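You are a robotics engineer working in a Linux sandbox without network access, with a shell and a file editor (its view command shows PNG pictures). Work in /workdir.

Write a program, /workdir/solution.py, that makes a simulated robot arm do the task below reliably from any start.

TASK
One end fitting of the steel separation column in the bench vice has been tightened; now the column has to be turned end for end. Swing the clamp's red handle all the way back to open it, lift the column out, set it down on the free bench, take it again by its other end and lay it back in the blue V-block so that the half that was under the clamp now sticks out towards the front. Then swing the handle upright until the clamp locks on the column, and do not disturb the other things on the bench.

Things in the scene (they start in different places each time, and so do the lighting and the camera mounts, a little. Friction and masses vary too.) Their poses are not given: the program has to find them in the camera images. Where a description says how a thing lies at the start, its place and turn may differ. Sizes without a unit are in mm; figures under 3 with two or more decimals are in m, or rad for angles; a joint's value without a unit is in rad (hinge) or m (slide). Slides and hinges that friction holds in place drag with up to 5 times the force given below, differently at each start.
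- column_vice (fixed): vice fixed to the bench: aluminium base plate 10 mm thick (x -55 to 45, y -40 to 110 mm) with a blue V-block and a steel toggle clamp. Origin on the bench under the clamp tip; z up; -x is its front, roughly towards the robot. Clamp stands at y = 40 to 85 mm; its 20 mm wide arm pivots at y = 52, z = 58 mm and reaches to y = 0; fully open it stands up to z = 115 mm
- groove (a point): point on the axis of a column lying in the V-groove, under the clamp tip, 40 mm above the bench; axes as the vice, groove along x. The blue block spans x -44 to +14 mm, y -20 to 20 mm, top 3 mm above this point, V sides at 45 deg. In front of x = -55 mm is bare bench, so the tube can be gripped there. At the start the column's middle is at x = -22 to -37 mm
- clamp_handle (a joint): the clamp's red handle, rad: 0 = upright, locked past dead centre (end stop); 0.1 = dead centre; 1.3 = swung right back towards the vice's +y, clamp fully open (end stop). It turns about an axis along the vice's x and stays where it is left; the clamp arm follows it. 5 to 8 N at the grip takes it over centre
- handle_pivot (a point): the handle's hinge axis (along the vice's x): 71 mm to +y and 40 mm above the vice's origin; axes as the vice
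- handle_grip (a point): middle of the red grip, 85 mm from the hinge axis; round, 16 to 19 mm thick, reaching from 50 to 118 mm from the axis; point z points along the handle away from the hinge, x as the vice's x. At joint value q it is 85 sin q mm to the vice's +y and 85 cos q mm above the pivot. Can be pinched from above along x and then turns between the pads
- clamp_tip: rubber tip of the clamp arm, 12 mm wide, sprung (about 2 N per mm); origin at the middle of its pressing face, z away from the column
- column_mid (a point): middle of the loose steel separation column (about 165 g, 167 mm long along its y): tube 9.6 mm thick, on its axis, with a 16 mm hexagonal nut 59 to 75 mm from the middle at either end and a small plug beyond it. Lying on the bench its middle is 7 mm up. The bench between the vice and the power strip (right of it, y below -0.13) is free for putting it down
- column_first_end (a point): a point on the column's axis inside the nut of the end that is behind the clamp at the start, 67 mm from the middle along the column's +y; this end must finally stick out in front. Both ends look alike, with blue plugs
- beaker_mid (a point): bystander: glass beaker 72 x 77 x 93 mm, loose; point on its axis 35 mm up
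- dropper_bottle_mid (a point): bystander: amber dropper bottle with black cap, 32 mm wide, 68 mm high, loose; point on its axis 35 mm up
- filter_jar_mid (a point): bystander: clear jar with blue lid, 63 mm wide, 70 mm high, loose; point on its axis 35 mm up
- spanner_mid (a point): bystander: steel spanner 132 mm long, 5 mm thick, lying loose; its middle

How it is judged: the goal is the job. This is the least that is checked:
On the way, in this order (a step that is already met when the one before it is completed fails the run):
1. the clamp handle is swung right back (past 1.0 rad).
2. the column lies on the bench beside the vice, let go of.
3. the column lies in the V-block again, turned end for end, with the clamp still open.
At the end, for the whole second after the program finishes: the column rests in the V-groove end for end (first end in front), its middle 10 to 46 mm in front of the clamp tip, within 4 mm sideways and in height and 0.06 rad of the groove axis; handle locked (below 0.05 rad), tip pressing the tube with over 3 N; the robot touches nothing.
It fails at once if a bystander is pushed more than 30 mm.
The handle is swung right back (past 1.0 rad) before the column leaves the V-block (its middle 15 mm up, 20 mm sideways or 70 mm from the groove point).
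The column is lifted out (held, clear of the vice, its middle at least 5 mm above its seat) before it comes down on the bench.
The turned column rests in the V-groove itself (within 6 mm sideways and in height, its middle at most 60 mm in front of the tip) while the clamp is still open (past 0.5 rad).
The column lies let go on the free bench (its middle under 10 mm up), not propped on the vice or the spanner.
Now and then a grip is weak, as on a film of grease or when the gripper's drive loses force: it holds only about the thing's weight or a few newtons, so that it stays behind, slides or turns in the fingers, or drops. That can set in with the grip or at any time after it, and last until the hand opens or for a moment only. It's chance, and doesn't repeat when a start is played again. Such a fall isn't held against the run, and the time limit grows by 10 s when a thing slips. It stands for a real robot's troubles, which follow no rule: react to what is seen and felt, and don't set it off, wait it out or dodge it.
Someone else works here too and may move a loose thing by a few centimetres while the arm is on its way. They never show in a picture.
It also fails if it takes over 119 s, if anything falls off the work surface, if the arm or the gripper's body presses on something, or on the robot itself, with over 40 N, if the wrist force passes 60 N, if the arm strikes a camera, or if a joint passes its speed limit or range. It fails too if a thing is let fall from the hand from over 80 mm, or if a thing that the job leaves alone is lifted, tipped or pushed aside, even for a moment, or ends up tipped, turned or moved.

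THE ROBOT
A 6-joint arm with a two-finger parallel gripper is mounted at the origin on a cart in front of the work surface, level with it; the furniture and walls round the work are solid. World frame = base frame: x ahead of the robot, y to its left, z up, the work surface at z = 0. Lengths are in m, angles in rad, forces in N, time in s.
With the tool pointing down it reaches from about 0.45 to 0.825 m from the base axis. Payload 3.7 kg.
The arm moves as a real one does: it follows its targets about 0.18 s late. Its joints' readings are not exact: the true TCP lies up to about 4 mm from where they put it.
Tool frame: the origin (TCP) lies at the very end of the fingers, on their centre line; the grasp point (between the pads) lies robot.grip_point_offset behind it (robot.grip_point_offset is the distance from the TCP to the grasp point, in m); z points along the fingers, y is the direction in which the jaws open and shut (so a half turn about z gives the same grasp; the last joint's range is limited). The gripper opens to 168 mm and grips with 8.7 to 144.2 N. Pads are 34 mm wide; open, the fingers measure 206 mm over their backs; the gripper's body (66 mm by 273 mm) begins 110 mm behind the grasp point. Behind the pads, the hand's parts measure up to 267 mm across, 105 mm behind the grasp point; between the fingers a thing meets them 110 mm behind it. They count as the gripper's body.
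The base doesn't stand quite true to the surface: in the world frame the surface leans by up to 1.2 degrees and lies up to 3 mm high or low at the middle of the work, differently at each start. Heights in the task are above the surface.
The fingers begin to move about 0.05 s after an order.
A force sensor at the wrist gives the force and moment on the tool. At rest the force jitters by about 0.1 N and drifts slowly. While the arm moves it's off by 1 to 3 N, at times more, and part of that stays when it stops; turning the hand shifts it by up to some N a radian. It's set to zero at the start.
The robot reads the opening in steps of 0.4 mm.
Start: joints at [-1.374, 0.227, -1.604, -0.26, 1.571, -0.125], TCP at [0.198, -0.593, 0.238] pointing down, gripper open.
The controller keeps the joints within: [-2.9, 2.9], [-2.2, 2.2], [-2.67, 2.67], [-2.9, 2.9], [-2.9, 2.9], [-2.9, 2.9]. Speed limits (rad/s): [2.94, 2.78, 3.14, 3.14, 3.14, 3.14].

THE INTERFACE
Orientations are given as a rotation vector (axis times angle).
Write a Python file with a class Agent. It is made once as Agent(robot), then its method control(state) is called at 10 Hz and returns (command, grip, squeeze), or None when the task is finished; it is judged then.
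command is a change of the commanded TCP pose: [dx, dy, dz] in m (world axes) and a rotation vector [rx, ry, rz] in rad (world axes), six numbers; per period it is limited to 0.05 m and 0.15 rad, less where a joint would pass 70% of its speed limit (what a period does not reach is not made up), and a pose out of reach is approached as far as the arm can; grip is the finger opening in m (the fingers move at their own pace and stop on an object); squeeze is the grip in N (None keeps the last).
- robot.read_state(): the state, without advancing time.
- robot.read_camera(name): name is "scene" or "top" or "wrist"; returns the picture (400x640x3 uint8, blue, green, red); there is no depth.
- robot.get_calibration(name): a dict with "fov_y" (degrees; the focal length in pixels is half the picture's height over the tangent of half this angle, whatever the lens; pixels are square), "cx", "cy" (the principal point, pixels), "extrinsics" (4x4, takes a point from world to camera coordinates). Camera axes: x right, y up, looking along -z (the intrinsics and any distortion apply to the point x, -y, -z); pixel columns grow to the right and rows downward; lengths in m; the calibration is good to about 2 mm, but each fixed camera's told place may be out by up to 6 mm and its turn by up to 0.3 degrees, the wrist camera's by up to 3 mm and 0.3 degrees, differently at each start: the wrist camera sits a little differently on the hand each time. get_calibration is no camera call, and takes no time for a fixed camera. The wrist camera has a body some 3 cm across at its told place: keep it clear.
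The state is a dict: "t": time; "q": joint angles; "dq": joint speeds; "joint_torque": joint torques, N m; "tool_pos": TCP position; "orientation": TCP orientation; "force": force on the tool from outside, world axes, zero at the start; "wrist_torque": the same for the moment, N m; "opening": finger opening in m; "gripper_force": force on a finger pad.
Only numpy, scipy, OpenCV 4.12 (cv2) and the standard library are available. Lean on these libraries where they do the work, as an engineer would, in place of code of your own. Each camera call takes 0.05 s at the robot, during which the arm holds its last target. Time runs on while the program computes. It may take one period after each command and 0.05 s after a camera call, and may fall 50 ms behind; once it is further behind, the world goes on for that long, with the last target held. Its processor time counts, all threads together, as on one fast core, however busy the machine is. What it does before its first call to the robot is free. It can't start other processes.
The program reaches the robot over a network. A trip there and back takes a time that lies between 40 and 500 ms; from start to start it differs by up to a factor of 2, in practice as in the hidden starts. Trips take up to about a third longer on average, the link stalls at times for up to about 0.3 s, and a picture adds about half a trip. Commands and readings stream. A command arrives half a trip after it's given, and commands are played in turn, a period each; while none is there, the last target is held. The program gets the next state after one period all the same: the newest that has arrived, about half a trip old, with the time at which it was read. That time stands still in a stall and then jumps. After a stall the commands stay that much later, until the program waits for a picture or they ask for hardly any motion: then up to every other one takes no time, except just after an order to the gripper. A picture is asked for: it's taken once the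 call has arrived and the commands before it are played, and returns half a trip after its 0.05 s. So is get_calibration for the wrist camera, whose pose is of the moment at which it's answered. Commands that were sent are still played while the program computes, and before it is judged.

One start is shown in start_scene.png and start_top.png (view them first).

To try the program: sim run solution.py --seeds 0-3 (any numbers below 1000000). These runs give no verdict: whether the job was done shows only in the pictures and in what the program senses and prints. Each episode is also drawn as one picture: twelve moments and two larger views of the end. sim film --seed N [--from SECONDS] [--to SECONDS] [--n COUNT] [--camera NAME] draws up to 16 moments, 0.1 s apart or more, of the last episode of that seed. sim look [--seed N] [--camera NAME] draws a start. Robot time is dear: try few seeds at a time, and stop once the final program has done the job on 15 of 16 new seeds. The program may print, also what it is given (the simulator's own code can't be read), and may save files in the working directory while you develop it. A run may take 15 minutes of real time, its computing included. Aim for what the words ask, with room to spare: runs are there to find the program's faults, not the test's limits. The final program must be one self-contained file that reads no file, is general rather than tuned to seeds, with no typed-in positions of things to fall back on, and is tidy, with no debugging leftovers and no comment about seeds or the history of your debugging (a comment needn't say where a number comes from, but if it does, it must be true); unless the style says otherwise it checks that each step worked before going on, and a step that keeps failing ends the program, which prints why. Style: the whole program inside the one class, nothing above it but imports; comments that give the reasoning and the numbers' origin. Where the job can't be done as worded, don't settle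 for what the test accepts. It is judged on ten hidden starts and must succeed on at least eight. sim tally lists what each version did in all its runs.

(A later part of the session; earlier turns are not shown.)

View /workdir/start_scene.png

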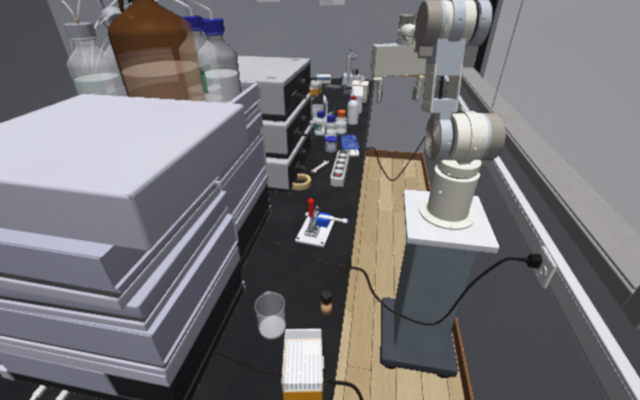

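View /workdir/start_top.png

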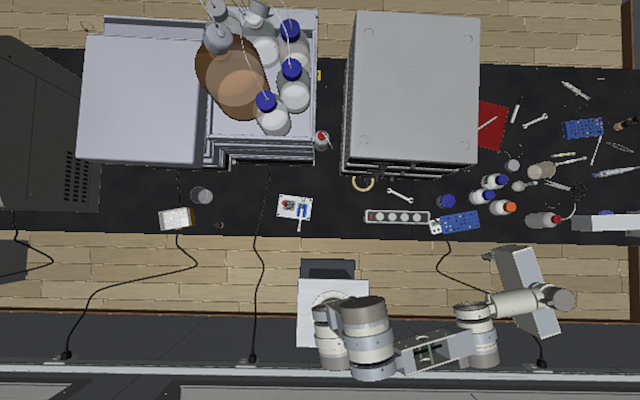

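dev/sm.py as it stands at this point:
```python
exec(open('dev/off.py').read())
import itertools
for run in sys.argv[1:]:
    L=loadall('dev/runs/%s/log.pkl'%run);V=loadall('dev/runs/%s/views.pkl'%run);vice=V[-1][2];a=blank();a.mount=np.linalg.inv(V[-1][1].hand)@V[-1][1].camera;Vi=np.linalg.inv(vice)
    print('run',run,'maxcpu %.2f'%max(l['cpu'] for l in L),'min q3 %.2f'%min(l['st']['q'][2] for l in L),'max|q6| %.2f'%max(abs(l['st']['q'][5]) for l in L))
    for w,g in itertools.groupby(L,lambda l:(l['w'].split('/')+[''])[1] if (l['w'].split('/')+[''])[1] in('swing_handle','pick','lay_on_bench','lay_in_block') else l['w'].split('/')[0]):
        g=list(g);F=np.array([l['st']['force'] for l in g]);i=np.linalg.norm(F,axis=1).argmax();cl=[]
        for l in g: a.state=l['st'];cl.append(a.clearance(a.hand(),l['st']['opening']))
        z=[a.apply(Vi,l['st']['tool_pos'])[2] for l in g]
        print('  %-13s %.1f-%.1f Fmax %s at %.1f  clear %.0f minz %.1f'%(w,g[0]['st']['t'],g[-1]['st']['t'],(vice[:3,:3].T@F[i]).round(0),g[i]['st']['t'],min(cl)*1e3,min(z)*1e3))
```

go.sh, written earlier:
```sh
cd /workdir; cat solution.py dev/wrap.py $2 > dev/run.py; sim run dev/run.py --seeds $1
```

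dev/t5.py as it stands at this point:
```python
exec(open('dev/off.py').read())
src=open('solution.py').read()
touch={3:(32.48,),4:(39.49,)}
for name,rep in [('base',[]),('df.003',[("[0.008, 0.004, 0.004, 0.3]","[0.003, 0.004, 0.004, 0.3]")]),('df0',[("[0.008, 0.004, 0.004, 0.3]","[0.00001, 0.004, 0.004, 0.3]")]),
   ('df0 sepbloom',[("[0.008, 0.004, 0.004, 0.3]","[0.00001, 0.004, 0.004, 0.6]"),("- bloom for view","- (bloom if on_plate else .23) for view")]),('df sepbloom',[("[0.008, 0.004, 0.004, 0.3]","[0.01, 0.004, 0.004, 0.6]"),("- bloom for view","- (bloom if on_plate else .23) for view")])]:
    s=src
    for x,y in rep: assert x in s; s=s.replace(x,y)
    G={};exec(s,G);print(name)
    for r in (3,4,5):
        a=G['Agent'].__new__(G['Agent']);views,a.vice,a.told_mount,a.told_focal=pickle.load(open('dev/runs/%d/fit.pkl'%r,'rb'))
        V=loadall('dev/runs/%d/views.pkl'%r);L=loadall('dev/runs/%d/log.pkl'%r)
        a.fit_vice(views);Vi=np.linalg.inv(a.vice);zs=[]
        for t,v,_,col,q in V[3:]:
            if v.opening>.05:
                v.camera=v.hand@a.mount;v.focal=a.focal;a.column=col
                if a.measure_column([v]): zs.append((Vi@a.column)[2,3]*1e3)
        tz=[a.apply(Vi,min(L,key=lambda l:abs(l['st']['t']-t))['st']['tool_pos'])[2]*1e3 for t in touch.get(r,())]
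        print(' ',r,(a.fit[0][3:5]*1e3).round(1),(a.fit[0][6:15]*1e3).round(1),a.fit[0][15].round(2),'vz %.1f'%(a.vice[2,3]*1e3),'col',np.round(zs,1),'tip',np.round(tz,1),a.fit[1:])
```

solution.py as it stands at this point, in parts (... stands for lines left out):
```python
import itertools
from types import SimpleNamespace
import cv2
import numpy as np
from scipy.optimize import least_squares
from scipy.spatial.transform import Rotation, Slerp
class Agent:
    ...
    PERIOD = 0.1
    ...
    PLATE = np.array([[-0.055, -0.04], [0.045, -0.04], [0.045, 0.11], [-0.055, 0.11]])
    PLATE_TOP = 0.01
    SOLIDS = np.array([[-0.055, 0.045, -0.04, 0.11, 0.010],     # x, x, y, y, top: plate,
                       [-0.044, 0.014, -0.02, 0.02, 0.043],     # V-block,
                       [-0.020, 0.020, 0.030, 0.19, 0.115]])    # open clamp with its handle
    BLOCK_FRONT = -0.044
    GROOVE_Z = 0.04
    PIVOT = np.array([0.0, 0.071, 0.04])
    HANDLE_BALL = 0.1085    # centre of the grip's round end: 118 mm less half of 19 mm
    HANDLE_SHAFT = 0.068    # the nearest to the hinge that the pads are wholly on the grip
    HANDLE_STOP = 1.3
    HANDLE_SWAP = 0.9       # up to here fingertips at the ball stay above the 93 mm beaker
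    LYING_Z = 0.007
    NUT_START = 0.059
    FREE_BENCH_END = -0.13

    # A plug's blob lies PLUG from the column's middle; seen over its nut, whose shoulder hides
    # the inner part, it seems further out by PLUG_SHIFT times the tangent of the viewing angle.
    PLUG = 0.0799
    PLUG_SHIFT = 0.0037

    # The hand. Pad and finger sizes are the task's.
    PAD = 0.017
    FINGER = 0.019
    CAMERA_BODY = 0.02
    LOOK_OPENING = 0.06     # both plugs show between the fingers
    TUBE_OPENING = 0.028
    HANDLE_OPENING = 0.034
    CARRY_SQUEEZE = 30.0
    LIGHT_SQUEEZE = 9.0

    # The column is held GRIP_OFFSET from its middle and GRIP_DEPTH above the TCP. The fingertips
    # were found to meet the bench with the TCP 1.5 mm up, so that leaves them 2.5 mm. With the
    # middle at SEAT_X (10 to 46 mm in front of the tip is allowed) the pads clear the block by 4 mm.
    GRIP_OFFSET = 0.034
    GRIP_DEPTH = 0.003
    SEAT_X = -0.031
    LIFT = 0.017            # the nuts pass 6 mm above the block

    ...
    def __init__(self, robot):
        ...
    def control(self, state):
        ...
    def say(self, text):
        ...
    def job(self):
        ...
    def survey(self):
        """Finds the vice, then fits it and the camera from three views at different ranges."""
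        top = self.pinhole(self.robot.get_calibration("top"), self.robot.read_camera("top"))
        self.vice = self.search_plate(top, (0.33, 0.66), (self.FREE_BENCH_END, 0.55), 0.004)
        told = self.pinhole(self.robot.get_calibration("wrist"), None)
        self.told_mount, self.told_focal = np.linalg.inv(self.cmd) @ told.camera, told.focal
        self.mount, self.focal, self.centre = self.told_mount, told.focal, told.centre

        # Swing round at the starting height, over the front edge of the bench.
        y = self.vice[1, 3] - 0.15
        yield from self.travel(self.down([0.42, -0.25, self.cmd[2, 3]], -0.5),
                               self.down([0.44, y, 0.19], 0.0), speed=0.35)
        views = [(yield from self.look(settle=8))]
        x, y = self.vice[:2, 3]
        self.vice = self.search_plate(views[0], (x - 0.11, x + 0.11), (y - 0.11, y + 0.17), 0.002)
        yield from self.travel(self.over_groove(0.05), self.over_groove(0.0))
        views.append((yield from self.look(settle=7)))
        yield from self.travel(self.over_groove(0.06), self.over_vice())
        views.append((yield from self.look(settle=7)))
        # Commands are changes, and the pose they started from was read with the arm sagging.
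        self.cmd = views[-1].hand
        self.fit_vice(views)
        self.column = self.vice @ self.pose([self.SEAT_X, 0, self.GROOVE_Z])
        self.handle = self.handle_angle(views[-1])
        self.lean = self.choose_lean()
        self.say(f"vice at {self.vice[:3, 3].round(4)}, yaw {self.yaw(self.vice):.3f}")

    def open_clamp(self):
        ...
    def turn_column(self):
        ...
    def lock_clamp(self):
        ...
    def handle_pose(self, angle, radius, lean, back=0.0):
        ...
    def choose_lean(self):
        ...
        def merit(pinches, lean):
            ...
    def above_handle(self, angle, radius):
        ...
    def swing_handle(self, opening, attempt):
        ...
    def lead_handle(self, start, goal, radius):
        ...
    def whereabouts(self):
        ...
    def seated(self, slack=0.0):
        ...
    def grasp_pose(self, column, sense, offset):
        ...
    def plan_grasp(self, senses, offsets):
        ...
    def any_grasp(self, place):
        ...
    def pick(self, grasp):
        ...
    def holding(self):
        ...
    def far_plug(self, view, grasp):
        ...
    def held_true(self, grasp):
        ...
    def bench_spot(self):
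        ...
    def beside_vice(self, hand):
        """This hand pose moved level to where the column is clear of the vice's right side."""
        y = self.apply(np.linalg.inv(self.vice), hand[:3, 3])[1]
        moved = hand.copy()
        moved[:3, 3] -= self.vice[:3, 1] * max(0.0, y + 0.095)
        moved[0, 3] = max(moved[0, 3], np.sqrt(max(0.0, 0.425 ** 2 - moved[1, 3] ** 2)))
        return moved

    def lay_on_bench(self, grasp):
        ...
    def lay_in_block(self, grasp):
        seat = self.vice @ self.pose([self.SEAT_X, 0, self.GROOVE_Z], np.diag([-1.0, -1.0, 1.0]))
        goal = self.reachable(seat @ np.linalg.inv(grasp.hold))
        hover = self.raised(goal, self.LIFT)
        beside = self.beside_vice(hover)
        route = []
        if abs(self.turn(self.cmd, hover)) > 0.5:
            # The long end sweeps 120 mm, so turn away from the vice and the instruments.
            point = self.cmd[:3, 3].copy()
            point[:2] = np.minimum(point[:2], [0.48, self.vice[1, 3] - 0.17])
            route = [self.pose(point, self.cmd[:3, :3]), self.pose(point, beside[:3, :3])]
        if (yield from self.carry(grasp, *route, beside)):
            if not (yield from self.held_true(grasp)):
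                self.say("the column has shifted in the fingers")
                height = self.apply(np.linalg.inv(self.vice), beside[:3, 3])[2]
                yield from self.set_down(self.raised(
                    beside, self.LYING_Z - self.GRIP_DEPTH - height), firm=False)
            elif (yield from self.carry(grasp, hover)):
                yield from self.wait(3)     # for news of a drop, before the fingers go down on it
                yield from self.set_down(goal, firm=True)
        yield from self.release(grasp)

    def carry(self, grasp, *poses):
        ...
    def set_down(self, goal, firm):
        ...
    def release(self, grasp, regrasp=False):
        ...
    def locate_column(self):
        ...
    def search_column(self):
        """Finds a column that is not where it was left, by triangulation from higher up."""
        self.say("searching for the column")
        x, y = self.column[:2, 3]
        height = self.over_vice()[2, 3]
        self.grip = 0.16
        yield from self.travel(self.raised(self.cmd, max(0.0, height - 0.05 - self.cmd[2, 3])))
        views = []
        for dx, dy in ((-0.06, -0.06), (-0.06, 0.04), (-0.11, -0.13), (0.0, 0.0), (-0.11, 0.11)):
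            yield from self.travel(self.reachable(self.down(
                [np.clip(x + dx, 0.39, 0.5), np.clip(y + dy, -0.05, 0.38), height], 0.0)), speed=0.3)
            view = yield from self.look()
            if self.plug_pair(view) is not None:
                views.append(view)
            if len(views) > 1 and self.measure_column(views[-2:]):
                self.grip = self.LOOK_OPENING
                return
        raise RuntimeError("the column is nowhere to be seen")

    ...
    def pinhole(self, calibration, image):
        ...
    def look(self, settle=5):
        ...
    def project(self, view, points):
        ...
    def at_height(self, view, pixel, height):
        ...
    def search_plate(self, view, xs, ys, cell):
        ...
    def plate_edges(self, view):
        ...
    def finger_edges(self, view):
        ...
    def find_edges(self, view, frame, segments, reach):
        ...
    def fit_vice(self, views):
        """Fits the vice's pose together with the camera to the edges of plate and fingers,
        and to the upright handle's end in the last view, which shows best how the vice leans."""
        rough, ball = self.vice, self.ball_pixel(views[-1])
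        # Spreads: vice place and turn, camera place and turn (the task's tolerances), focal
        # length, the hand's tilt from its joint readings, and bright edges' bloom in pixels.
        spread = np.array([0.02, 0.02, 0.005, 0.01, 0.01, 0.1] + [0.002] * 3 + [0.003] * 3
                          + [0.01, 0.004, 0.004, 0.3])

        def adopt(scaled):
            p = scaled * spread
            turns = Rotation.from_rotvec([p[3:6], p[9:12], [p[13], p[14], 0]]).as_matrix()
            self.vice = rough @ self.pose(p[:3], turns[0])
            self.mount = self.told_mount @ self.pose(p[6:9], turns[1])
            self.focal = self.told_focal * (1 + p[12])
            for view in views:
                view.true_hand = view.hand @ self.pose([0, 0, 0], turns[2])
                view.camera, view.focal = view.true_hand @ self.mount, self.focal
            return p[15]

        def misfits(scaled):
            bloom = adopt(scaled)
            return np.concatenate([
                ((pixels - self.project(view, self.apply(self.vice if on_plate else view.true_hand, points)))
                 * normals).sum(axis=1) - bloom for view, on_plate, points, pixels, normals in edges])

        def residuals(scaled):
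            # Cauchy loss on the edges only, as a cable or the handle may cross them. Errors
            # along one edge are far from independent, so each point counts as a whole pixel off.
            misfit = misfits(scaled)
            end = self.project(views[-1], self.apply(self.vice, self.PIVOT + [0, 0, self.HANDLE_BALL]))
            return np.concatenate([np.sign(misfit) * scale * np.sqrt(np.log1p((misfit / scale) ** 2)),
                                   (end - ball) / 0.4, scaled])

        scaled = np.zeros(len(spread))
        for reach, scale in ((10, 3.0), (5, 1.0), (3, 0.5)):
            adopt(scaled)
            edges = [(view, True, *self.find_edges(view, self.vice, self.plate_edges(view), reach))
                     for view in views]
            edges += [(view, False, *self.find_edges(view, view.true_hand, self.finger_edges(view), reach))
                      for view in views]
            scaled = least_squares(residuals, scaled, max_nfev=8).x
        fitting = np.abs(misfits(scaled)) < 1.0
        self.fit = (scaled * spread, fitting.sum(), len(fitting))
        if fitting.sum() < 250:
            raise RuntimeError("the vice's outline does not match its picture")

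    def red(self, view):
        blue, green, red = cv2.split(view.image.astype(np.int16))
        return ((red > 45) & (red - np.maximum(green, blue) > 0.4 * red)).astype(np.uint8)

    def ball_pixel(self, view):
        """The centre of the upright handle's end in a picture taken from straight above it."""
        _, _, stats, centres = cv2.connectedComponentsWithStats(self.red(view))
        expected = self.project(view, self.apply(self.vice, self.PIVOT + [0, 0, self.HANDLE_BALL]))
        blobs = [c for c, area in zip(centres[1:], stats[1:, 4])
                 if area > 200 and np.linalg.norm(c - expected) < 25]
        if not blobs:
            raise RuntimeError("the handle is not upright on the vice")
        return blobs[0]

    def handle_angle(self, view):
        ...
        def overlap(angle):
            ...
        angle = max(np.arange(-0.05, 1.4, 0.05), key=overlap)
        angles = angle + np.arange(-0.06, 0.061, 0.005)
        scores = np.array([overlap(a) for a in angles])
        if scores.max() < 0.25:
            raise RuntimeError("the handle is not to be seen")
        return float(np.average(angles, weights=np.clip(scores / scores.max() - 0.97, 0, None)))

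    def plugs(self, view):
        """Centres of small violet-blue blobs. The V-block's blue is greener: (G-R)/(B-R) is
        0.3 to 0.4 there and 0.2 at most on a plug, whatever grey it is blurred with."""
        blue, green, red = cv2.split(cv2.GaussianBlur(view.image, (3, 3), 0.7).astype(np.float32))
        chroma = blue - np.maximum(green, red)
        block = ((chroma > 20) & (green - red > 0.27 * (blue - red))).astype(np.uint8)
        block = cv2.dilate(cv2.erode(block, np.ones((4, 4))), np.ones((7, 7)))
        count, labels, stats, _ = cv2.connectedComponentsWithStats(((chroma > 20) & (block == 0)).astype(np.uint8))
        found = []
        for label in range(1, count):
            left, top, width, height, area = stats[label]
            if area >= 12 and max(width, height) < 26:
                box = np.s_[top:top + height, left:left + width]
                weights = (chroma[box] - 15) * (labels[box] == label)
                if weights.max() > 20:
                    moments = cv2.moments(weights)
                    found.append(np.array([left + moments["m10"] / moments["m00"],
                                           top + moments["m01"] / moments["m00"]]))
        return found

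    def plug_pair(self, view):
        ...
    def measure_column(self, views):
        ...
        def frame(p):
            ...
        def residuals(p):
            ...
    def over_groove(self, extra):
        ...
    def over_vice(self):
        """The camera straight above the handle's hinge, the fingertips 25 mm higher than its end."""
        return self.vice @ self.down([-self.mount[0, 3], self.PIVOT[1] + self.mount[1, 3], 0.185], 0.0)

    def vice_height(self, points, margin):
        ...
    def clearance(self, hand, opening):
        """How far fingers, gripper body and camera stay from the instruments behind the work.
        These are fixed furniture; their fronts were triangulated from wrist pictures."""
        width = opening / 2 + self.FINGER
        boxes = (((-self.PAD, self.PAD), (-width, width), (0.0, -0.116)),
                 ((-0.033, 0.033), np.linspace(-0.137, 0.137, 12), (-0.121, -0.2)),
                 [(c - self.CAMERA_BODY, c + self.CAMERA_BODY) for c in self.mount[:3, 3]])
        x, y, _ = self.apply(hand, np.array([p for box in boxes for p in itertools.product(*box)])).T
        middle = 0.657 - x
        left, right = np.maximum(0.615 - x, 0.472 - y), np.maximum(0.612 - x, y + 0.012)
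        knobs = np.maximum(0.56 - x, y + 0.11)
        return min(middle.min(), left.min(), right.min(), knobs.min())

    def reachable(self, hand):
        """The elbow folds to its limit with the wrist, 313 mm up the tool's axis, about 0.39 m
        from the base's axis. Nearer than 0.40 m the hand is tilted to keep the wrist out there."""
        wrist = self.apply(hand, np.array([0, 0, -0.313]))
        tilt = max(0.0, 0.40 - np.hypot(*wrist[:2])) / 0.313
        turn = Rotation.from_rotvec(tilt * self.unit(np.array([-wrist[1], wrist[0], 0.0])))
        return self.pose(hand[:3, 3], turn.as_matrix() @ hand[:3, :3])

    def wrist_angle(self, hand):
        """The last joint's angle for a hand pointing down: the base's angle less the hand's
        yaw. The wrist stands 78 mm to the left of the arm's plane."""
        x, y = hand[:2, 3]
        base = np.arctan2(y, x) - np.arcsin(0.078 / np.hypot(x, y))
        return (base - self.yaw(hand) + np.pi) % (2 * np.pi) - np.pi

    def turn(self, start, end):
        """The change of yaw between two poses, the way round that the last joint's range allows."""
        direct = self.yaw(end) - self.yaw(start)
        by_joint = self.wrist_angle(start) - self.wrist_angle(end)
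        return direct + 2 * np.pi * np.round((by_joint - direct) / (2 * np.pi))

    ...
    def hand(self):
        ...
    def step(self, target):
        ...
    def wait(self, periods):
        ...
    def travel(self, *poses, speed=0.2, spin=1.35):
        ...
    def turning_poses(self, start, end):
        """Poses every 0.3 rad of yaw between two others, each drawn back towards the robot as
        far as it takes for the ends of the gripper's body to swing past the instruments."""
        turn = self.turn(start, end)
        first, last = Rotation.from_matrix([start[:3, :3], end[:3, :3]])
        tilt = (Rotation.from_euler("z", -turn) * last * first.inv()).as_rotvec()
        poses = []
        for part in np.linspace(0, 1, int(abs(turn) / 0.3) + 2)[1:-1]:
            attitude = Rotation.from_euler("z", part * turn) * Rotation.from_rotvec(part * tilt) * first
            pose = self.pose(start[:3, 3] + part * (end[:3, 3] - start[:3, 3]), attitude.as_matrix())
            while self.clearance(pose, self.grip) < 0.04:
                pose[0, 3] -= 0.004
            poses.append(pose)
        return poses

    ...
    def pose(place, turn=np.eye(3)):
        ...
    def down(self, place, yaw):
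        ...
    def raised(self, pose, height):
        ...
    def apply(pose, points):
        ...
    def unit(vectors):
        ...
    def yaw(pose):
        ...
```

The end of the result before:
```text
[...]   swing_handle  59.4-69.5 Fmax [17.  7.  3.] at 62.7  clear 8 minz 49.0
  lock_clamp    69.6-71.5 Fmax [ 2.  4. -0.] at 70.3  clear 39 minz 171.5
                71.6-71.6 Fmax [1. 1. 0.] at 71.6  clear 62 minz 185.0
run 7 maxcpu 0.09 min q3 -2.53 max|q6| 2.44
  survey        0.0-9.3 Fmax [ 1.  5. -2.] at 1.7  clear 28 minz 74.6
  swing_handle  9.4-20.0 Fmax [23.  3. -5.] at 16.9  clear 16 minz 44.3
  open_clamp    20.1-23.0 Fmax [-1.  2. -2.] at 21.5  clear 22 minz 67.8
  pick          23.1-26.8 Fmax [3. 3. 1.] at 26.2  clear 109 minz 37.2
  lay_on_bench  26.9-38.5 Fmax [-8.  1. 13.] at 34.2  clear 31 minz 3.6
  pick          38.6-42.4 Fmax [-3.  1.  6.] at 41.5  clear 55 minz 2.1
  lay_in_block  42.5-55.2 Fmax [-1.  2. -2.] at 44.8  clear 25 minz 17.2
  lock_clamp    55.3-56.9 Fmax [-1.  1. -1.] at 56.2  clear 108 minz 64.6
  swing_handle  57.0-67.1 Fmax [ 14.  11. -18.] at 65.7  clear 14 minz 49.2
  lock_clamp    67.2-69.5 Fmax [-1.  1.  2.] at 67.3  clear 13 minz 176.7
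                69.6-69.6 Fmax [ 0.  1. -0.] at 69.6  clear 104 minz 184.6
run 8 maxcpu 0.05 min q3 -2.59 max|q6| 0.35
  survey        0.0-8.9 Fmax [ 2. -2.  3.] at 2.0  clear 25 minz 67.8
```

```bash
cd /workdir; python3 - <<'E'
exec(open('/workdir/dev/off.py').read())
L=loadall('dev/runs/8/log.pkl')
for l in L[-12:]: print(round(l['st']['t'],2),l['st']['q'],l['st']['tool_pos'],l['cmd'][:3,3],l['st']['joint_torque'][:3])
for r in range(8):
    L=loadall('dev/runs/%d/log.pkl'%r);l=min(L,key=lambda l:l['st']['q'][1]);print(r,l['st']['q'],l['st']['tool_pos'],l['w'])
E
sim film --seed 25 --from 8.5 --to 9.1 --n 2 --camera top
```

View /workdir/pics/film_12_25.png

```text
7.8 [ 0.1591 -0.1261 -2.593  -0.8731  1.5661  0.2492] [0.3673 0.1365 0.0685] [0.3658 0.1436 0.1169] [ -2.9855 -47.247   31.9413]
7.9 [ 0.1591 -0.1453 -2.5862 -0.8474  1.5661  0.2493] [0.3676 0.1365 0.0731] [0.3631 0.1492 0.1319] [ -2.3964 -45.7957  31.378 ]
8.0 [ 0.1591 -0.1755 -2.5752 -0.8078  1.5661  0.2493] [0.3682 0.1366 0.0807] [0.3594 0.1567 0.1462] [  2.9833 -39.0442  32.0341]
8.11 [ 0.1604 -0.2174 -2.5588 -0.7506  1.5661  0.2521] [0.3682 0.1371 0.0915] [0.3553 0.1651 0.1585] [  8.0745 -34.2514  33.4498]
8.21 [ 0.1659 -0.2622 -2.5392 -0.6878  1.5661  0.2582] [0.3675 0.1392 0.1038] [0.3514 0.173  0.1681] [  8.722  -26.8951  34.2996]
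8.28 [ 0.1732 -0.2976 -2.5218 -0.6371  1.5661  0.2657] [0.3666 0.1418 0.1143] [0.3483 0.1794 0.1755] [  8.5047 -19.4328  34.4312]
8.28 [ 0.1732 -0.2976 -2.5218 -0.6371  1.5661  0.2657] [0.3666 0.1418 0.1143] [0.3461 0.184  0.1808] [  8.5047 -19.4328  34.4312]
8.28 [ 0.1732 -0.2976 -2.5218 -0.6371  1.5661  0.2657] [0.3666 0.1418 0.1143] [0.3447 0.1868 0.1839] [  8.5047 -19.4328  34.4312]
8.61 [ 0.2258 -0.4169 -2.4496 -0.4605  1.5673  0.3155] [0.3588 0.1614 0.1566] [0.3443 0.1877 0.185 ] [-9.775  22.7887 29.0253]
8.7 [ 0.2319 -0.4245 -2.4437 -0.446   1.5677  0.3212] [0.3571 0.1635 0.1593] [0.3443 0.1877 0.185 ] [ 1.688  -3.1564 35.0061]
8.81 [ 0.2396 -0.4293 -2.4358 -0.4247  1.5679  0.3324] [0.3535 0.1657 0.1604] [0.3443 0.1877 0.185 ] [ 14.8351 -39.6436  40.7048]
8.9 [ 0.2542 -0.4419 -2.4227 -0.4011  1.5688  0.3467] [0.3512 0.1712 0.1668] [0.3443 0.1877 0.185 ] [  5.7231 -21.9776  36.6894]
0 [-0.2474 -0.3442 -2.2344 -0.3244  1.5708 -0.0615] [ 0.4341 -0.0292  0.21  ] survey/travel
1 [-0.3034 -0.3747 -2.2434 -0.304   1.5708 -0.0863] [ 0.4251 -0.0514  0.2134] survey/travel
2 [-0.3607 -0.3864 -2.2518 -0.3012  1.5708 -0.1486] [ 0.4185 -0.0745  0.2131] survey/travel
3 [-0.3607 -0.3864 -2.2518 -0.3012  1.5708 -0.1486] [ 0.4185 -0.0745  0.2131] survey/travel
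4 [-0.3034 -0.3747 -2.2434 -0.304   1.5708 -0.0863] [ 0.4251 -0.0514  0.2134] survey/travel
5 [-0.3479 -0.3616 -2.2565 -0.3305  1.5708 -0.2016] [ 0.4239 -0.0707  0.2069] survey/travel
6 [-0.2603 -0.3595 -2.2249 -0.3001  1.5708 -0.0127] [ 0.4316 -0.0342  0.216 ] survey/travel
7 [-0.3135 -0.4079 -2.2583 -0.2821  1.57   -0.0731] [ 0.4152 -0.0529  0.214 ] survey/travel
picture: /workdir/pics/part_0_25.png
```

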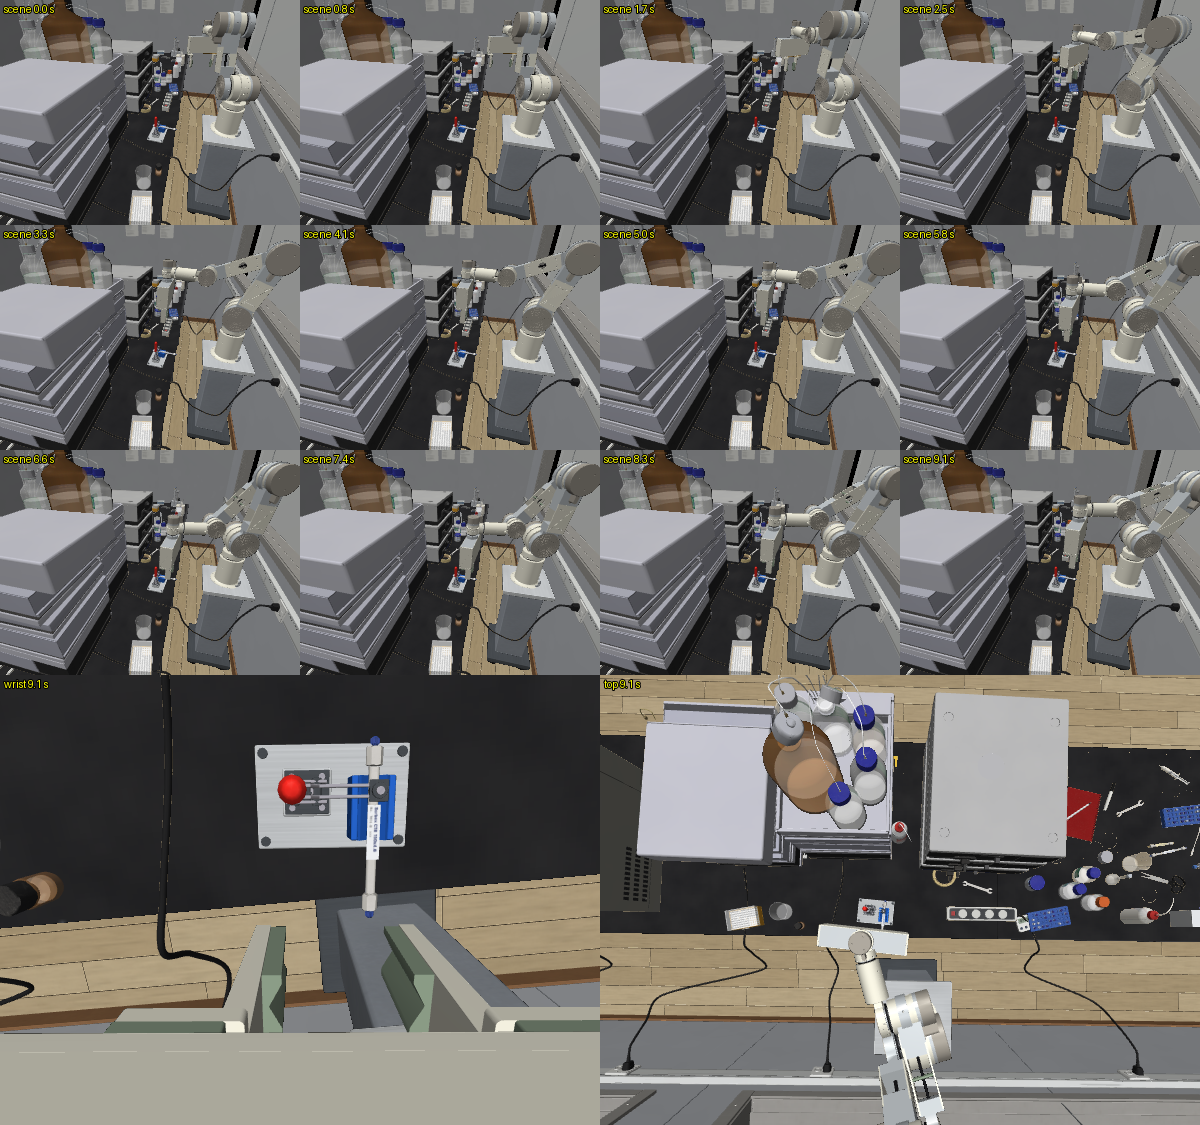

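```bash
cd /workdir; python3 - <<'E'
exec(open('dev/ed.py').read());e=Ed()
e.between("    def reachable(self","    def turn(self",'''    def arm(self, hand):
        """The angles of base, shoulder (from upright) and elbow (from straight) for a hand pose.
        The lengths were fitted to the robot's own readings of joints and TCP."""
        upper, fore, wrist_link, tool, offset, shoulder_z = 0.3346, 0.3257, 0.2302, 0.3134, 0.078, 0.3096
        wrist = hand[:3, 3] - tool * hand[:3, 2]
        base = np.arctan2(wrist[1], wrist[0]) - np.arcsin(offset / np.hypot(*wrist[:2]))
        out = np.array([np.cos(base), np.sin(base), 0.0])
        link = self.unit(np.array([-hand[2, 2], hand[:3, 2] @ out]))
        r, z = np.array([wrist @ out, wrist[2] - shoulder_z]) - wrist_link * link
        elbow = np.arccos(np.clip((r * r + z * z - upper ** 2 - fore ** 2) / (2 * upper * fore), -1, 1))
        return base, np.arctan2(r, z) - np.arctan2(fore * np.sin(elbow), upper + fore * np.cos(elbow)), elbow

    def reachable(self, hand):
        """This pose, tilted towards the robot as far as it takes to keep the elbow 0.05 rad
        from its limit."""
        tilt = Rotation.from_rotvec(0.005 * self.unit(np.array([-hand[1, 3], hand[0, 3], 0.0]))).as_matrix()
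        while self.arm(hand)[2] > 2.62:
            hand = self.pose(hand[:3, 3], tilt @ hand[:3, :3])
        return hand

    def elbow_room(self, hand):
        """How far the elbow is from the window behind the robot. Its housing, which stands out
        about 0.15 m to the left, touched with the base at 0.22 and the shoulder at -0.41 rad."""
        base, shoulder, _ = self.arm(hand)
        return 0.163 + 0.3346 * np.sin(shoulder) * np.cos(base) - 0.15 * max(0.0, np.sin(base))

    def off_window(self, hand):
        """This pose, moved away from the robot until the elbow has 30 mm of room."""
        hand = hand.copy()
        while self.elbow_room(hand) < 0.03:
            hand[0, 3] += 0.002
        return hand

    def wrist_angle(self, hand):
        """The last joint's angle for a hand pointing about downwards."""
        return (self.arm(hand)[0] - self.yaw(hand) + np.pi) % (2 * np.pi) - np.pi

''')
e.r('''        """The camera straight above the handle's hinge, the fingertips 25 mm higher than its end."""
        return self.vice @ self.down([-self.mount[0, 3], self.PIVOT[1] + self.mount[1, 3], 0.185], 0.0)
''','''        """The camera above the handle's hinge, the fingertips 25 mm higher than its end."""
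        return self.off_window(self.vice @ self.down(
            [-self.mount[0, 3], self.PIVOT[1] + self.mount[1, 3], 0.185], 0.0))
''')
e.r("""self.travel(self.reachable(self.down(
                [np.clip""","""self.travel(self.off_window(self.down(
                [np.clip""")
e.r("""self.down([0.42, -0.25, self.cmd[2, 3]], -0.5),
                               self.down([0.44, y, 0.19], 0.0)""","""self.down([0.42, -0.25, 0.19], -0.5),
                               self.down([0.44, y, 0.17], 0.0)""")
e.r("# Swing round at the starting height, over the front edge of the bench.","# Swing round over the front of the bench, well above the things on it.")
e.r("""            while self.clearance(pose, self.grip) < 0.04:
""","""            while self.clearance(pose, self.grip) < min(0.04, self.elbow_room(pose)):
""")
e.between("    def ball_pixel(","    def plugs(",'''    def red_centre(self, view):
        """The centre of the red blob that is the upright handle."""
        _, _, stats, centres = cv2.connectedComponentsWithStats(self.red(view))
        expected = self.handle_outline(view, 0.0).mean(axis=0)
        blobs = [centre for centre, area in zip(centres[1:], stats[1:, 4])
                 if area > 200 and np.linalg.norm(centre - expected) < 25]
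        if not blobs:
            raise RuntimeError("the handle is not upright on the vice")
        return blobs[0]

    def handle_outline(self, view, angle):
        """The red grip's outline in a picture. Its profile was measured in wrist pictures."""
        along = np.array([0.051, 0.055, 0.098, 0.106, 0.113, 0.118, 0.1205])[:, None]
        radii = np.array([0.007, 0.0085, 0.009, 0.0095, 0.0083, 0.0055, 0.001])[:, None]
        ring = np.linspace(0, 2 * np.pi, 16, endpoint=False)
        grip = np.dstack([radii * np.cos(ring), radii * np.sin(ring), along + 0 * ring]).reshape(-1, 3)
        handle = self.vice @ self.pose(self.PIVOT, Rotation.from_euler("x", -angle).as_matrix())
        pixels = self.project(view, self.apply(handle, grip))
        return pixels[cv2.convexHull(pixels.astype(np.float32), returnPoints=False).ravel()]

    @staticmethod
    def centroid(polygon):
        following = np.roll(polygon, -1, axis=0)
        areas = polygon[:, 0] * following[:, 1] - polygon[:, 1] * following[:, 0]
        return areas @ (polygon + following) / (3 * areas.sum())

    def handle_angle(self, view):
        """The angle at which the grip's outline best matches the picture's red."""
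        mask = self.red(view)

        def overlap(angle):
            outline = np.round(self.handle_outline(view, angle) * 16).astype(np.int32)
            shape = cv2.fillConvexPoly(np.zeros_like(mask), outline, 1, shift=4)
            return cv2.countNonZero(shape & mask) / max(1, cv2.countNonZero(shape | mask))

        angle = max(np.arange(-0.05, 1.4, 0.05), key=overlap)
        angles = angle + np.arange(-0.06, 0.061, 0.005)
        scores = np.array([overlap(a) for a in angles])
        if scores.max() < 0.25:
            raise RuntimeError("the handle is not to be seen")
        return float(np.average(angles, weights=np.clip(scores / scores.max() - 0.97, 0, None)))

''')
e.r("rough, ball = self.vice, self.ball_pixel(views[-1])","rough, handle = self.vice, self.red_centre(views[-1])")
e.r("and to the upright handle's end in the last view","and to the upright handle in the last view")
e.r("            end = self.project(views[-1], self.apply(self.vice, self.PIVOT + [0, 0, self.HANDLE_BALL]))\n","            blob = self.centroid(self.handle_outline(views[-1], 0.0))\n")
e.r("(end - ball) / 0.4","(blob - handle) / 0.4")
e.save()
E
cat > dev/dry.py <<'E'
exec(open('/workdir/dev/off.py').read())
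import itertools
M=loadall('dev/runs/4/views.pkl')[-1][1];MOUNT=np.linalg.inv(M.hand)@M.camera
class Dry(Agent):
    def __init__(s,vice,mid):
        s.true=vice;s.mid=mid;s.q=0.
        H=s.down([.1976,-.5924,.2376],-1.249);s.cmd=H;s.opening=.06;s.sync()
        s.robot=SimpleNamespace(grip_point_offset=.0115,read_state=lambda:s.state,read_camera=lambda n:None,get_calibration=lambda n:dict(extrinsics=np.linalg.inv(s.cmd@MOUNT),fov_y=60,cx=0,cy=0))
        super().__init__(s.robot)
    def sync(s): s.state=dict(t=0,tool_pos=s.cmd[:3,3],orientation=Rotation.from_matrix(s.cmd[:3,:3]).as_rotvec(),opening=s.opening,force=np.zeros(3))
    def say(s,t): s.last=t
    def search_plate(s,*a): return s.true
    def fit_vice(s,v): return True
    def handle_angle(s,v): return s.q
    def swing_handle(s,o,a):
        yield from super().swing_handle(o,a); s.q=1.3 if o else 0
        if o: s.column=s.vice@s.pose([s.mid,0,.04])
    def far_plug(s,v,g): return np.zeros(2)
    def measure_column(s,v): return True
    def set_down(s,goal,firm): yield from s.travel(goal,speed=.01)
    def where(s):
        g=s.steps; n=[]
        while g is not None and getattr(g,'gi_frame',None) is not None: n.append(g.gi_code.co_name); g=g.gi_yieldfrom
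        return '/'.join(n[1:3])
for x,y,yaw in itertools.product((.418,.48,.548),(.133,.23,.345),(-.31,.31)):
    a=Dry(Agent.pose([x,y,0],Rotation.from_euler('z',yaw).as_matrix()),-.022 if yaw<0 else -.037);R=[];W=[];Q=[]
    while (o:=a.control(a.state)) is not None:
        a.opening=max(.0095,o[1]);a.sync();b,sh,el=a.arm(a.cmd)
        Q.append([b,sh,el,a.wrist_angle(a.cmd),sh+el]);W.append(a.where());R.append([a.clearance(a.cmd,a.opening),a.elbow_room(a.cmd),2.67-el,np.linalg.norm(o[0][3:])])
    R=np.array(R);Q=np.array(Q);i=R.argmin(0)
    print(x,y,yaw,a.last,'T%.0f'%(len(R)/10),'wall %.0f %s | win %.0f %s | q3 %.2f %s | rot %.3f q6 %.2f'%(R[i[0],0]*1e3,W[i[0]],R[i[1],1]*1e3,W[i[1]],R[i[2],2],W[i[2]][-10:],R[:,3].max(),abs(Q[:,3]).max()),(abs(np.diff(Q,axis=0)).max(0)*10).round(1))
E
python3 dev/dry.py; sed -i 's/^touch=.*/touch={3:(32.48,),4:(39.49,)}/; s/for r in (3,4,5)/for r in (3,4,5,6,7)/' dev/t5.py; python3 - <<'E'
s=open('/workdir/dev/t5.py').read();a=s.index("for name,rep in");b=s.index("    s=src")
open('/workdir/dev/t5.py','w').write(s[:a]+"for name,rep in [('base',[])]:\n"+s[b:])
E
python3 dev/t5.py
```

```text
0.418 0.133 -0.31 done T59 wall 20 turn_column/lay_in_block | win 20 survey/travel | q3 0.02 y_in_block | rot 0.134 q6 2.59 [0.7 0.5 0.6 1.4 0.7]
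0.418 0.133 0.31 done T59 wall 11 turn_column/lay_in_block | win 19 survey/travel | q3 0.02 y_in_block | rot 0.133 q6 2.59 [0.7 0.6 0.6 1.4 0.8]
0.418 0.23 -0.31 done T60 wall 26 turn_column/lay_in_block | win 31 survey/travel | q3 0.10 y_in_block | rot 0.134 q6 2.51 [0.8 0.5 0.6 1.4 0.7]
0.418 0.23 0.31 done T59 wall 20 turn_column/lay_in_block | win 30 survey/travel | q3 0.06 olumn/pick | rot 0.131 q6 2.51 [0.8 0.5 0.6 1.4 0.7]
0.418 0.345 -0.31 done T61 wall 12 survey/travel | win 63 survey/travel | q3 0.09 y_on_bench | rot 0.134 q6 2.45 [0.8 0.4 0.6 1.4 0.6]
0.418 0.345 0.31 done T60 wall 12 survey/travel | win 31 lock_clamp/travel | q3 0.14 y_in_block | rot 0.134 q6 2.45 [0.8 0.4 0.6 1.4 0.7]
0.48 0.133 -0.31 done T58 wall 18 lock_clamp/swing_handle | win 45 lock_clamp/travel | q3 0.03 y_in_block | rot 0.134 q6 2.59 [0.7 0.6 0.6 1.4 0.7]
0.48 0.133 0.31 done T58 wall 21 turn_column/lay_in_block | win 31 lock_clamp/travel | q3 0.02 y_on_bench | rot 0.135 q6 2.59 [0.7 0.5 0.6 1.4 0.8]
0.48 0.23 -0.31 done T59 wall 18 lock_clamp/swing_handle | win 47 survey/travel | q3 0.10 y_in_block | rot 0.134 q6 2.51 [0.8 0.5 0.6 1.4 0.6]
0.48 0.23 0.31 done T59 wall 18 turn_column/lay_in_block | win 32 survey/travel | q3 0.09 y_in_block | rot 0.135 q6 2.51 [0.8 0.5 0.6 1.4 0.7]
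0.48 0.345 -0.31 done T61 wall 12 survey/travel | win 63 survey/travel | q3 0.12 y_in_block | rot 0.134 q6 2.45 [0.8 0.6 0.6 1.7 0.6]
0.48 0.345 0.31 done T60 wall 12 survey/travel | win 63 survey/travel | q3 0.14 y_in_block | rot 0.135 q6 2.45 [0.8 0.4 0.6 1.4 0.6]
0.548 0.133 -0.31 done T58 wall 20 turn_column/lay_in_block | win 66 survey/travel | q3 0.03 y_in_block | rot 0.133 q6 2.59 [0.7 0.9 0.6 1.4 1.1]
0.548 0.133 0.31 done T58 wall -10 turn_column/lay_in_block | win 66 survey/travel | q3 0.02 y_on_bench | rot 0.135 q6 2.59 [0.7 0.5 0.6 1.4 0.7]
0.548 0.23 -0.31 done T59 wall 21 open_clamp/swing_handle | win 47 survey/travel | q3 0.10 y_in_block | rot 0.134 q6 2.51 [0.8 0.7 0.6 1.4 1. ]
0.548 0.23 0.31 done T58 wall 11 lock_clamp/swing_handle | win 47 survey/travel | q3 0.09 y_in_block | rot 0.135 q6 2.51 [0.8 0.5 0.6 1.4 0.6]
0.548 0.345 -0.31 done T60 wall -16 open_clamp/swing_handle | win 63 survey/travel | q3 0.12 y_in_block | rot 0.133 q6 2.45 [0.8 1.1 0.9 1.4 1.5]
0.548 0.345 0.31 done T59 wall 10 open_clamp/swing_handle | win 63 survey/travel | q3 0.14 y_in_block | rot 0.134 q6 2.45 [0.8 0.6 0.6 1.5 0.8]
base
  3 [11.7  4.9] [-0.5  1.7  3.6  2.5  1.3 -0.1 12.6 -1.7  4.6] 0.08 vz -3.0 col [38.6  6.1 39.4 37.5] tip [2.2] (np.int64(393), 415)
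  4 [ 2.7 21.2] [ 1.9  0.5  1.9  3.7  0.3 -3.9 10.1 -2.8  5.4] -0.3 vz -3.1 col [38.1  5.2 38.8 36.4] tip [1.7] (np.int64(383), 397)
  5 [  3.9 -14.4] [-0.5 -0.2  1.6  2.2 -1.3 -2.7 13.3 -3.5  5.3] -0.14 vz -5.9 col [38.4  5.8 39.  36.9] tip [] (np.int64(408), 414)
  6 [ 4.2 13.9] [ 1.7 -0.4  3.7 -1.2  0.7 -3.5  9.3 -2.9  3.1] -0.16 vz -1.3 col [37.7  4.5 38.2 36.6] tip [] (np.int64(468), 476)
  7 [-12.2   6. ] [ 1.8 -2.5  1.9 -1.7  0.8 -2.9  8.5 -2.1  5.7] -0.12 vz -7.7 col [37.5  4.7 38.2 36.3] tip [] (np.int64(444), 452)
```

```bash
cd /workdir; python3 - <<'E'
exec(open('dev/ed.py').read());e=Ed()
e.r("PLUG = 0.0799\n","PLUG = 0.0793\n")
e.between("        middle = 0.657 - x","    def arm(",'''        gaps = [0.657 - x]
        # Blocks that stand further out, by their distances in x and y: left, right, its knobs.
        for dx, dy in ((0.615 - x, 0.474 - y), (0.612 - x, y + 0.012), (0.563 - x, y + 0.115)):
            gaps.append(np.where((dx > 0) & (dy > 0), np.hypot(dx, dy), np.maximum(dx, dy)))
        return np.min(gaps)

''')
e.r("""            while self.clearance(pose, self.grip) < min(0.04, self.elbow_room(pose)):
                pose[0, 3] -= 0.004
            poses.append(pose)
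""","""            poses.append(self.off_instruments(pose))
""")
e.r("    def off_window(self",'''    def off_instruments(self, hand):
        """This pose, drawn back until the hand has 40 mm of room, as far as the elbow allows."""
        hand = hand.copy()
        while self.clearance(hand, self.grip) < min(0.04, self.elbow_room(hand)) and self.arm(hand)[2] < 2.58:
            hand[0, 3] -= 0.003
        return hand

    def off_window(self''')
e.r("""np.sqrt(max(0.0, 0.425 ** 2 - moved[1, 3] ** 2)))
        return moved""","""np.sqrt(max(0.0, 0.43 ** 2 - moved[1, 3] ** 2)))
        return self.off_instruments(moved)""")
e.r("""            point = self.cmd[:3, 3].copy()
            point[:2] = np.minimum(point[:2], [0.48, self.vice[1, 3] - 0.17])
""","""            point = [0.435, np.clip(self.cmd[1, 3], -0.035, self.vice[1, 3] - 0.165), self.cmd[2, 3]]
""")
e.r("self.down([0.42, -0.25, 0.19], -0.5)","self.down([0.395, -0.22, 0.18], -0.5)")
e.r("self.down([0.44, y, 0.17], 0.0)","self.down([0.43, y, 0.16], 0.0)")
e.r("> 2.62:","> 2.61:");e.r("elbow 0.05 rad","elbow 0.06 rad")
e.r("with the TCP 1.5 mm up","with the TCP up to 1.5 mm up")
e.save()
E
python3 dev/dry.py | cut -c1-150
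cat > dev/inj.py <<'E'

Logged = Agent
class Agent(Logged):
    """Opens the fingers briefly at chosen moments, to test the recoveries."""
    PLAN = []
    def __init__(s, robot):
        s.plan=list(s.PLAN); s.hold=0; super().__init__(robot)
    def control(s, st):
        out=super().control(st)
        if out is None or s.vice is None: return out
        if s.plan:
            name,test=s.plan[0]; p=s.apply(np.linalg.inv(s.vice),s.cmd[:3,3])
            if name in s.where() and out[1]==0 and test(p): s.plan.pop(0); s.hold=4; print('INJECT',name,p.round(3),round(st['t'],1))
        if s.hold: s.hold-=1; return out[0],(.016 if 'handle' not in s.where() else .03) if out[1]==0 else out[1],out[2]
        return out
E
(cat dev/inj.py; echo "Agent.PLAN=[('lay_on_bench/carry',lambda p:p[1]<-.035),('lay_in_block/carry',lambda p:p[1]>-.09)]") > dev/i1.py
(cat dev/inj.py; echo "Agent.PLAN=[('open_clamp/swing_handle/lead',lambda p:p[1]>.11),('lay_on_bench/carry',lambda p:p[1]<-.15),('lock_clamp/swing_handle/lead',lambda p:p[2]>.115)]") > dev/i2.py
bash dev/go.sh 25 dev/i1.py | grep -v plug; bash dev/go.sh 28 dev/i2.py | grep -v plug; python3 dev/sm.py 9 10
```

```text
0.418 0.133 -0.31 done T59 wall 25 turn_column/lay_in_block | win 20 survey/travel | q3 0.06 vey/travel | rot 0.134 q6 2.59 [0.7 0.5 0.7 1.4 0.7]
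0.418 0.133 0.31 done T59 wall 29 turn_column/lay_in_block | win 19 survey/travel | q3 0.06 vey/travel | rot 0.133 q6 2.59 [0.7 0.6 0.7 1.4 0.8]
0.418 0.23 -0.31 done T60 wall 29 turn_column/lay_on_bench | win 31 survey/travel | q3 0.12 y_in_block | rot 0.132 q6 2.51 [0.8 0.5 0.7 1.4 0.7]
0.418 0.23 0.31 done T59 wall 30 turn_column/lay_on_bench | win 30 survey/travel | q3 0.06 olumn/pick | rot 0.133 q6 2.51 [0.8 0.5 0.7 1.4 0.7]
0.418 0.345 -0.31 done T61 wall 19 open_clamp/swing_handle | win 46 survey/travel | q3 0.08 y_in_block | rot 0.133 q6 2.45 [0.8 0.5 0.7 1.5 0.6]
0.418 0.345 0.31 done T60 wall 25 turn_column/lay_on_bench | win 31 lock_clamp/travel | q3 0.13 y_in_block | rot 0.132 q6 2.45 [0.8 0.5 0.7 1.4 0.7]
0.48 0.133 -0.31 done T59 wall 18 lock_clamp/swing_handle | win 45 lock_clamp/travel | q3 0.09 y_in_block | rot 0.134 q6 2.59 [0.7 0.6 0.7 1.4 0.7]
0.48 0.133 0.31 done T58 wall 24 turn_column/lay_in_block | win 31 lock_clamp/travel | q3 0.09 y_in_block | rot 0.135 q6 2.59 [0.7 0.5 0.7 1.4 0.8]
0.48 0.23 -0.31 done T59 wall 18 lock_clamp/swing_handle | win 56 survey/travel | q3 0.12 y_in_block | rot 0.134 q6 2.51 [0.8 0.5 0.7 1.4 0.6]
0.48 0.23 0.31 done T59 wall 30 turn_column/lay_on_bench | win 32 survey/travel | q3 0.12 y_in_block | rot 0.135 q6 2.51 [0.8 0.5 0.7 1.4 0.7]
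0.48 0.345 -0.31 done T61 wall 16 open_clamp/swing_handle | win 46 survey/travel | q3 0.13 y_on_bench | rot 0.133 q6 2.45 [0.8 0.5 0.7 1.5 0.6]
0.48 0.345 0.31 done T60 wall 25 turn_column/lay_on_bench | win 46 survey/travel | q3 0.14 y_in_block | rot 0.135 q6 2.45 [0.8 0.5 0.7 1.4 0.6]
0.548 0.133 -0.31 done T58 wall 21 open_clamp/swing_handle | win 64 survey/travel | q3 0.09 y_in_block | rot 0.133 q6 2.59 [0.7 0.9 0.7 1.4 1.1]
0.548 0.133 0.31 done T57 wall 11 lock_clamp/swing_handle | win 64 survey/travel | q3 0.09 y_in_block | rot 0.135 q6 2.59 [0.7 0.5 0.7 1.4 0.7]
0.548 0.23 -0.31 done T59 wall 21 open_clamp/swing_handle | win 56 survey/travel | q3 0.12 y_in_block | rot 0.133 q6 2.51 [0.8 0.7 0.7 1.4 1. ]
0.548 0.23 0.31 done T58 wall 11 lock_clamp/swing_handle | win 56 survey/travel | q3 0.12 y_in_block | rot 0.135 q6 2.51 [0.8 0.5 0.7 1.4 0.6]
0.548 0.345 -0.31 done T60 wall -14 open_clamp/swing_handle | win 46 survey/travel | q3 0.13 y_on_bench | rot 0.133 q6 2.45 [0.8 1.1 0.9 1.4 1.5]
0.548 0.345 0.31 done T59 wall 10 open_clamp/swing_handle | win 46 survey/travel | q3 0.14 y_in_block | rot 0.134 q6 2.45 [0.8 0.7 0.7 1.4 1. ]
seed 25: stopped at 119.01 s: out of time (119.01 s, 0.19 s of it while the program computed)
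  peaks (forces smoothed over 0.04 s; joint_speed as a share of its limit): {'wrist_N': 36.07, 'joint_speed': 0.45}
  printed:
    /workdir/dev/runs/9
    fit [0.0027, -0.0036, -0.003, -0.0075, 0.0217, 0.0131, 0.0015, 0.0016, 0.0023, -0.0021, -0.0017, -0.0037, 0.013, -0.0038, 0.0043, -0.1871] (np.int64(413), 443)
    lean [0. 0. 0.] handle 0.003
      9.6 s  vice at [ 0.436   0.1276 -0.003 ], yaw -0.077
     23.2 s  handle at 1.279 rad
     23.2 s  column: groove, middle [-0.0371  0.0002  0.04  ] in the vice's frame
    INJECT lay_on_bench/carry [-0.038 -0.044  0.055] 27.7
     28.6 s  the column has dropped
     30.7 s  searching for the column
     35.9 s  column: astray, middle [-0.0162 -0.0285  0.0189] in the vice's frame
     42.4 s  the column did not come along
     44.5 s  searching for the column
     49.3 s  column: astray, middle [-0.0165 -0.0276  0.0179] in the vice's frame
     56.0 s  the column did not come along
     58.2 s  searching for the column
     63.0 s  column: astray, middle [-0.0169 -0.0241  0.0171] in the vice's frame
     80.4 s  column: bench, middle [ 0.0286 -0.1443  0.0075] in the vice's frame
    INJECT lay_in_block/carry [-0.003 -0.089  0.055] 87.7
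     89.0 s  the column has dropped
     91.1 s  searching for the column
     98.4 s  column: bench, middle [ 0.0329 -0.0904  0.0074] in the vice's frame
    111.4 s  column: groove, middle [-0.0303  0.0003  0.0407] in the vice's frame
seed 25 drawn, picture: /workdir/pics/film_13_25.png
1 run
seed 28: stopped at 15.01 s: the force at the wrist passed 60 N (15.01 s, 0.18 s of it while the program computed)
  peaks (forces smoothed over 0.04 s; joint_speed as a share of its limit): {'wrist_N': 60.22, 'joint_speed': 0.39}
  printed:
    /workdir/dev/runs/10
    fit [-0.0008, -0.0028, 0.0006, 0.002, -0.0061, -0.0136, 0.0017, -0.0014, 0.0025, -0.001, 0.0024, -0.0056, 0.0093, -0.0015, 0.0033, -0.1273] (np.int64(461), 467)
    lean [0.6  0.55 0.  ] handle -0.0
     10.1 s  vice at [0.5435 0.3254 0.0006], yaw -0.284
    INJECT open_clamp/swing_handle/lead [0.004 0.113 0.131] 13.3
seed 28 drawn, picture: /workdir/pics/film_14_28.png
1 run
run 9 maxcpu 0.12 min q3 -2.61 max|q6| 2.58
  survey        0.0-9.1 Fmax [ 2. -2.  3.] at 2.0  clear 34 minz 69.4
  swing_handle  9.2-19.7 Fmax [-4. -4. 21.] at 18.1  clear 63 minz 43.2
  open_clamp    19.8-22.7 Fmax [-1. -1.  1.] at 20.9  clear 65 minz 68.1
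  pick          22.8-26.7 Fmax [3. 2. 3.] at 26.1  clear 160 minz 37.2
  lay_on_bench  26.8-30.2 Fmax [-1.  2.  1.] at 28.1  clear 50 minz 25.6
  turn_column   30.3-35.4 Fmax [-0. -1.  2.] at 34.7  clear 55 minz 55.2
  pick          35.5-44.0 Fmax [-1.  0.  3.] at 36.9  clear 136 minz 15.4
  turn_column   44.1-48.8 Fmax [ 0. -2.  1.] at 48.1  clear 105 minz 64.5
  pick          48.9-57.6 Fmax [0. 1. 2.] at 50.2  clear 139 minz 14.5
  turn_column   57.7-62.5 Fmax [1. 0. 2.] at 59.4  clear 107 minz 64.6
  pick          62.6-68.1 Fmax [-3.  0. -1.] at 64.6  clear 139 minz 14.0
  lay_on_bench  68.2-79.9 Fmax [-22.  -4.  32.] at 75.8  clear 29 minz 4.1
  pick          80.0-83.9 Fmax [-2.  1.  6.] at 83.0  clear 36 minz 4.8
  lay_in_block  84.0-90.6 Fmax [-0.  0. -3.] at 87.0  clear 25 minz 19.4
  turn_column   90.7-97.9 Fmax [-0.  2. -1.] at 92.7  clear 75 minz 33.1
  pick          97.9-101.9 Fmax [-3.  0.  6.] at 101.0  clear 75 minz 4.6
  lay_in_block  102.0-110.7 Fmax [-1.  1.  4.] at 109.7  clear 75 minz 18.6
  lock_clamp    110.9-112.6 Fmax [ 2. -1.  1.] at 112.6  clear 149 minz 67.2
  swing_handle  112.7-118.8 Fmax [17.  5. -3.] at 116.5  clear 64 minz 49.2
run 10 maxcpu 0.12 min q3 -2.37 max|q6| 0.85
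  survey        0.0-9.6 Fmax [-3. -0.  2.] at 1.5  clear 37 minz 67.9
  swing_handle  9.7-14.8 Fmax [27. -3.  1.] at 14.1  clear 7 minz 107.0
```

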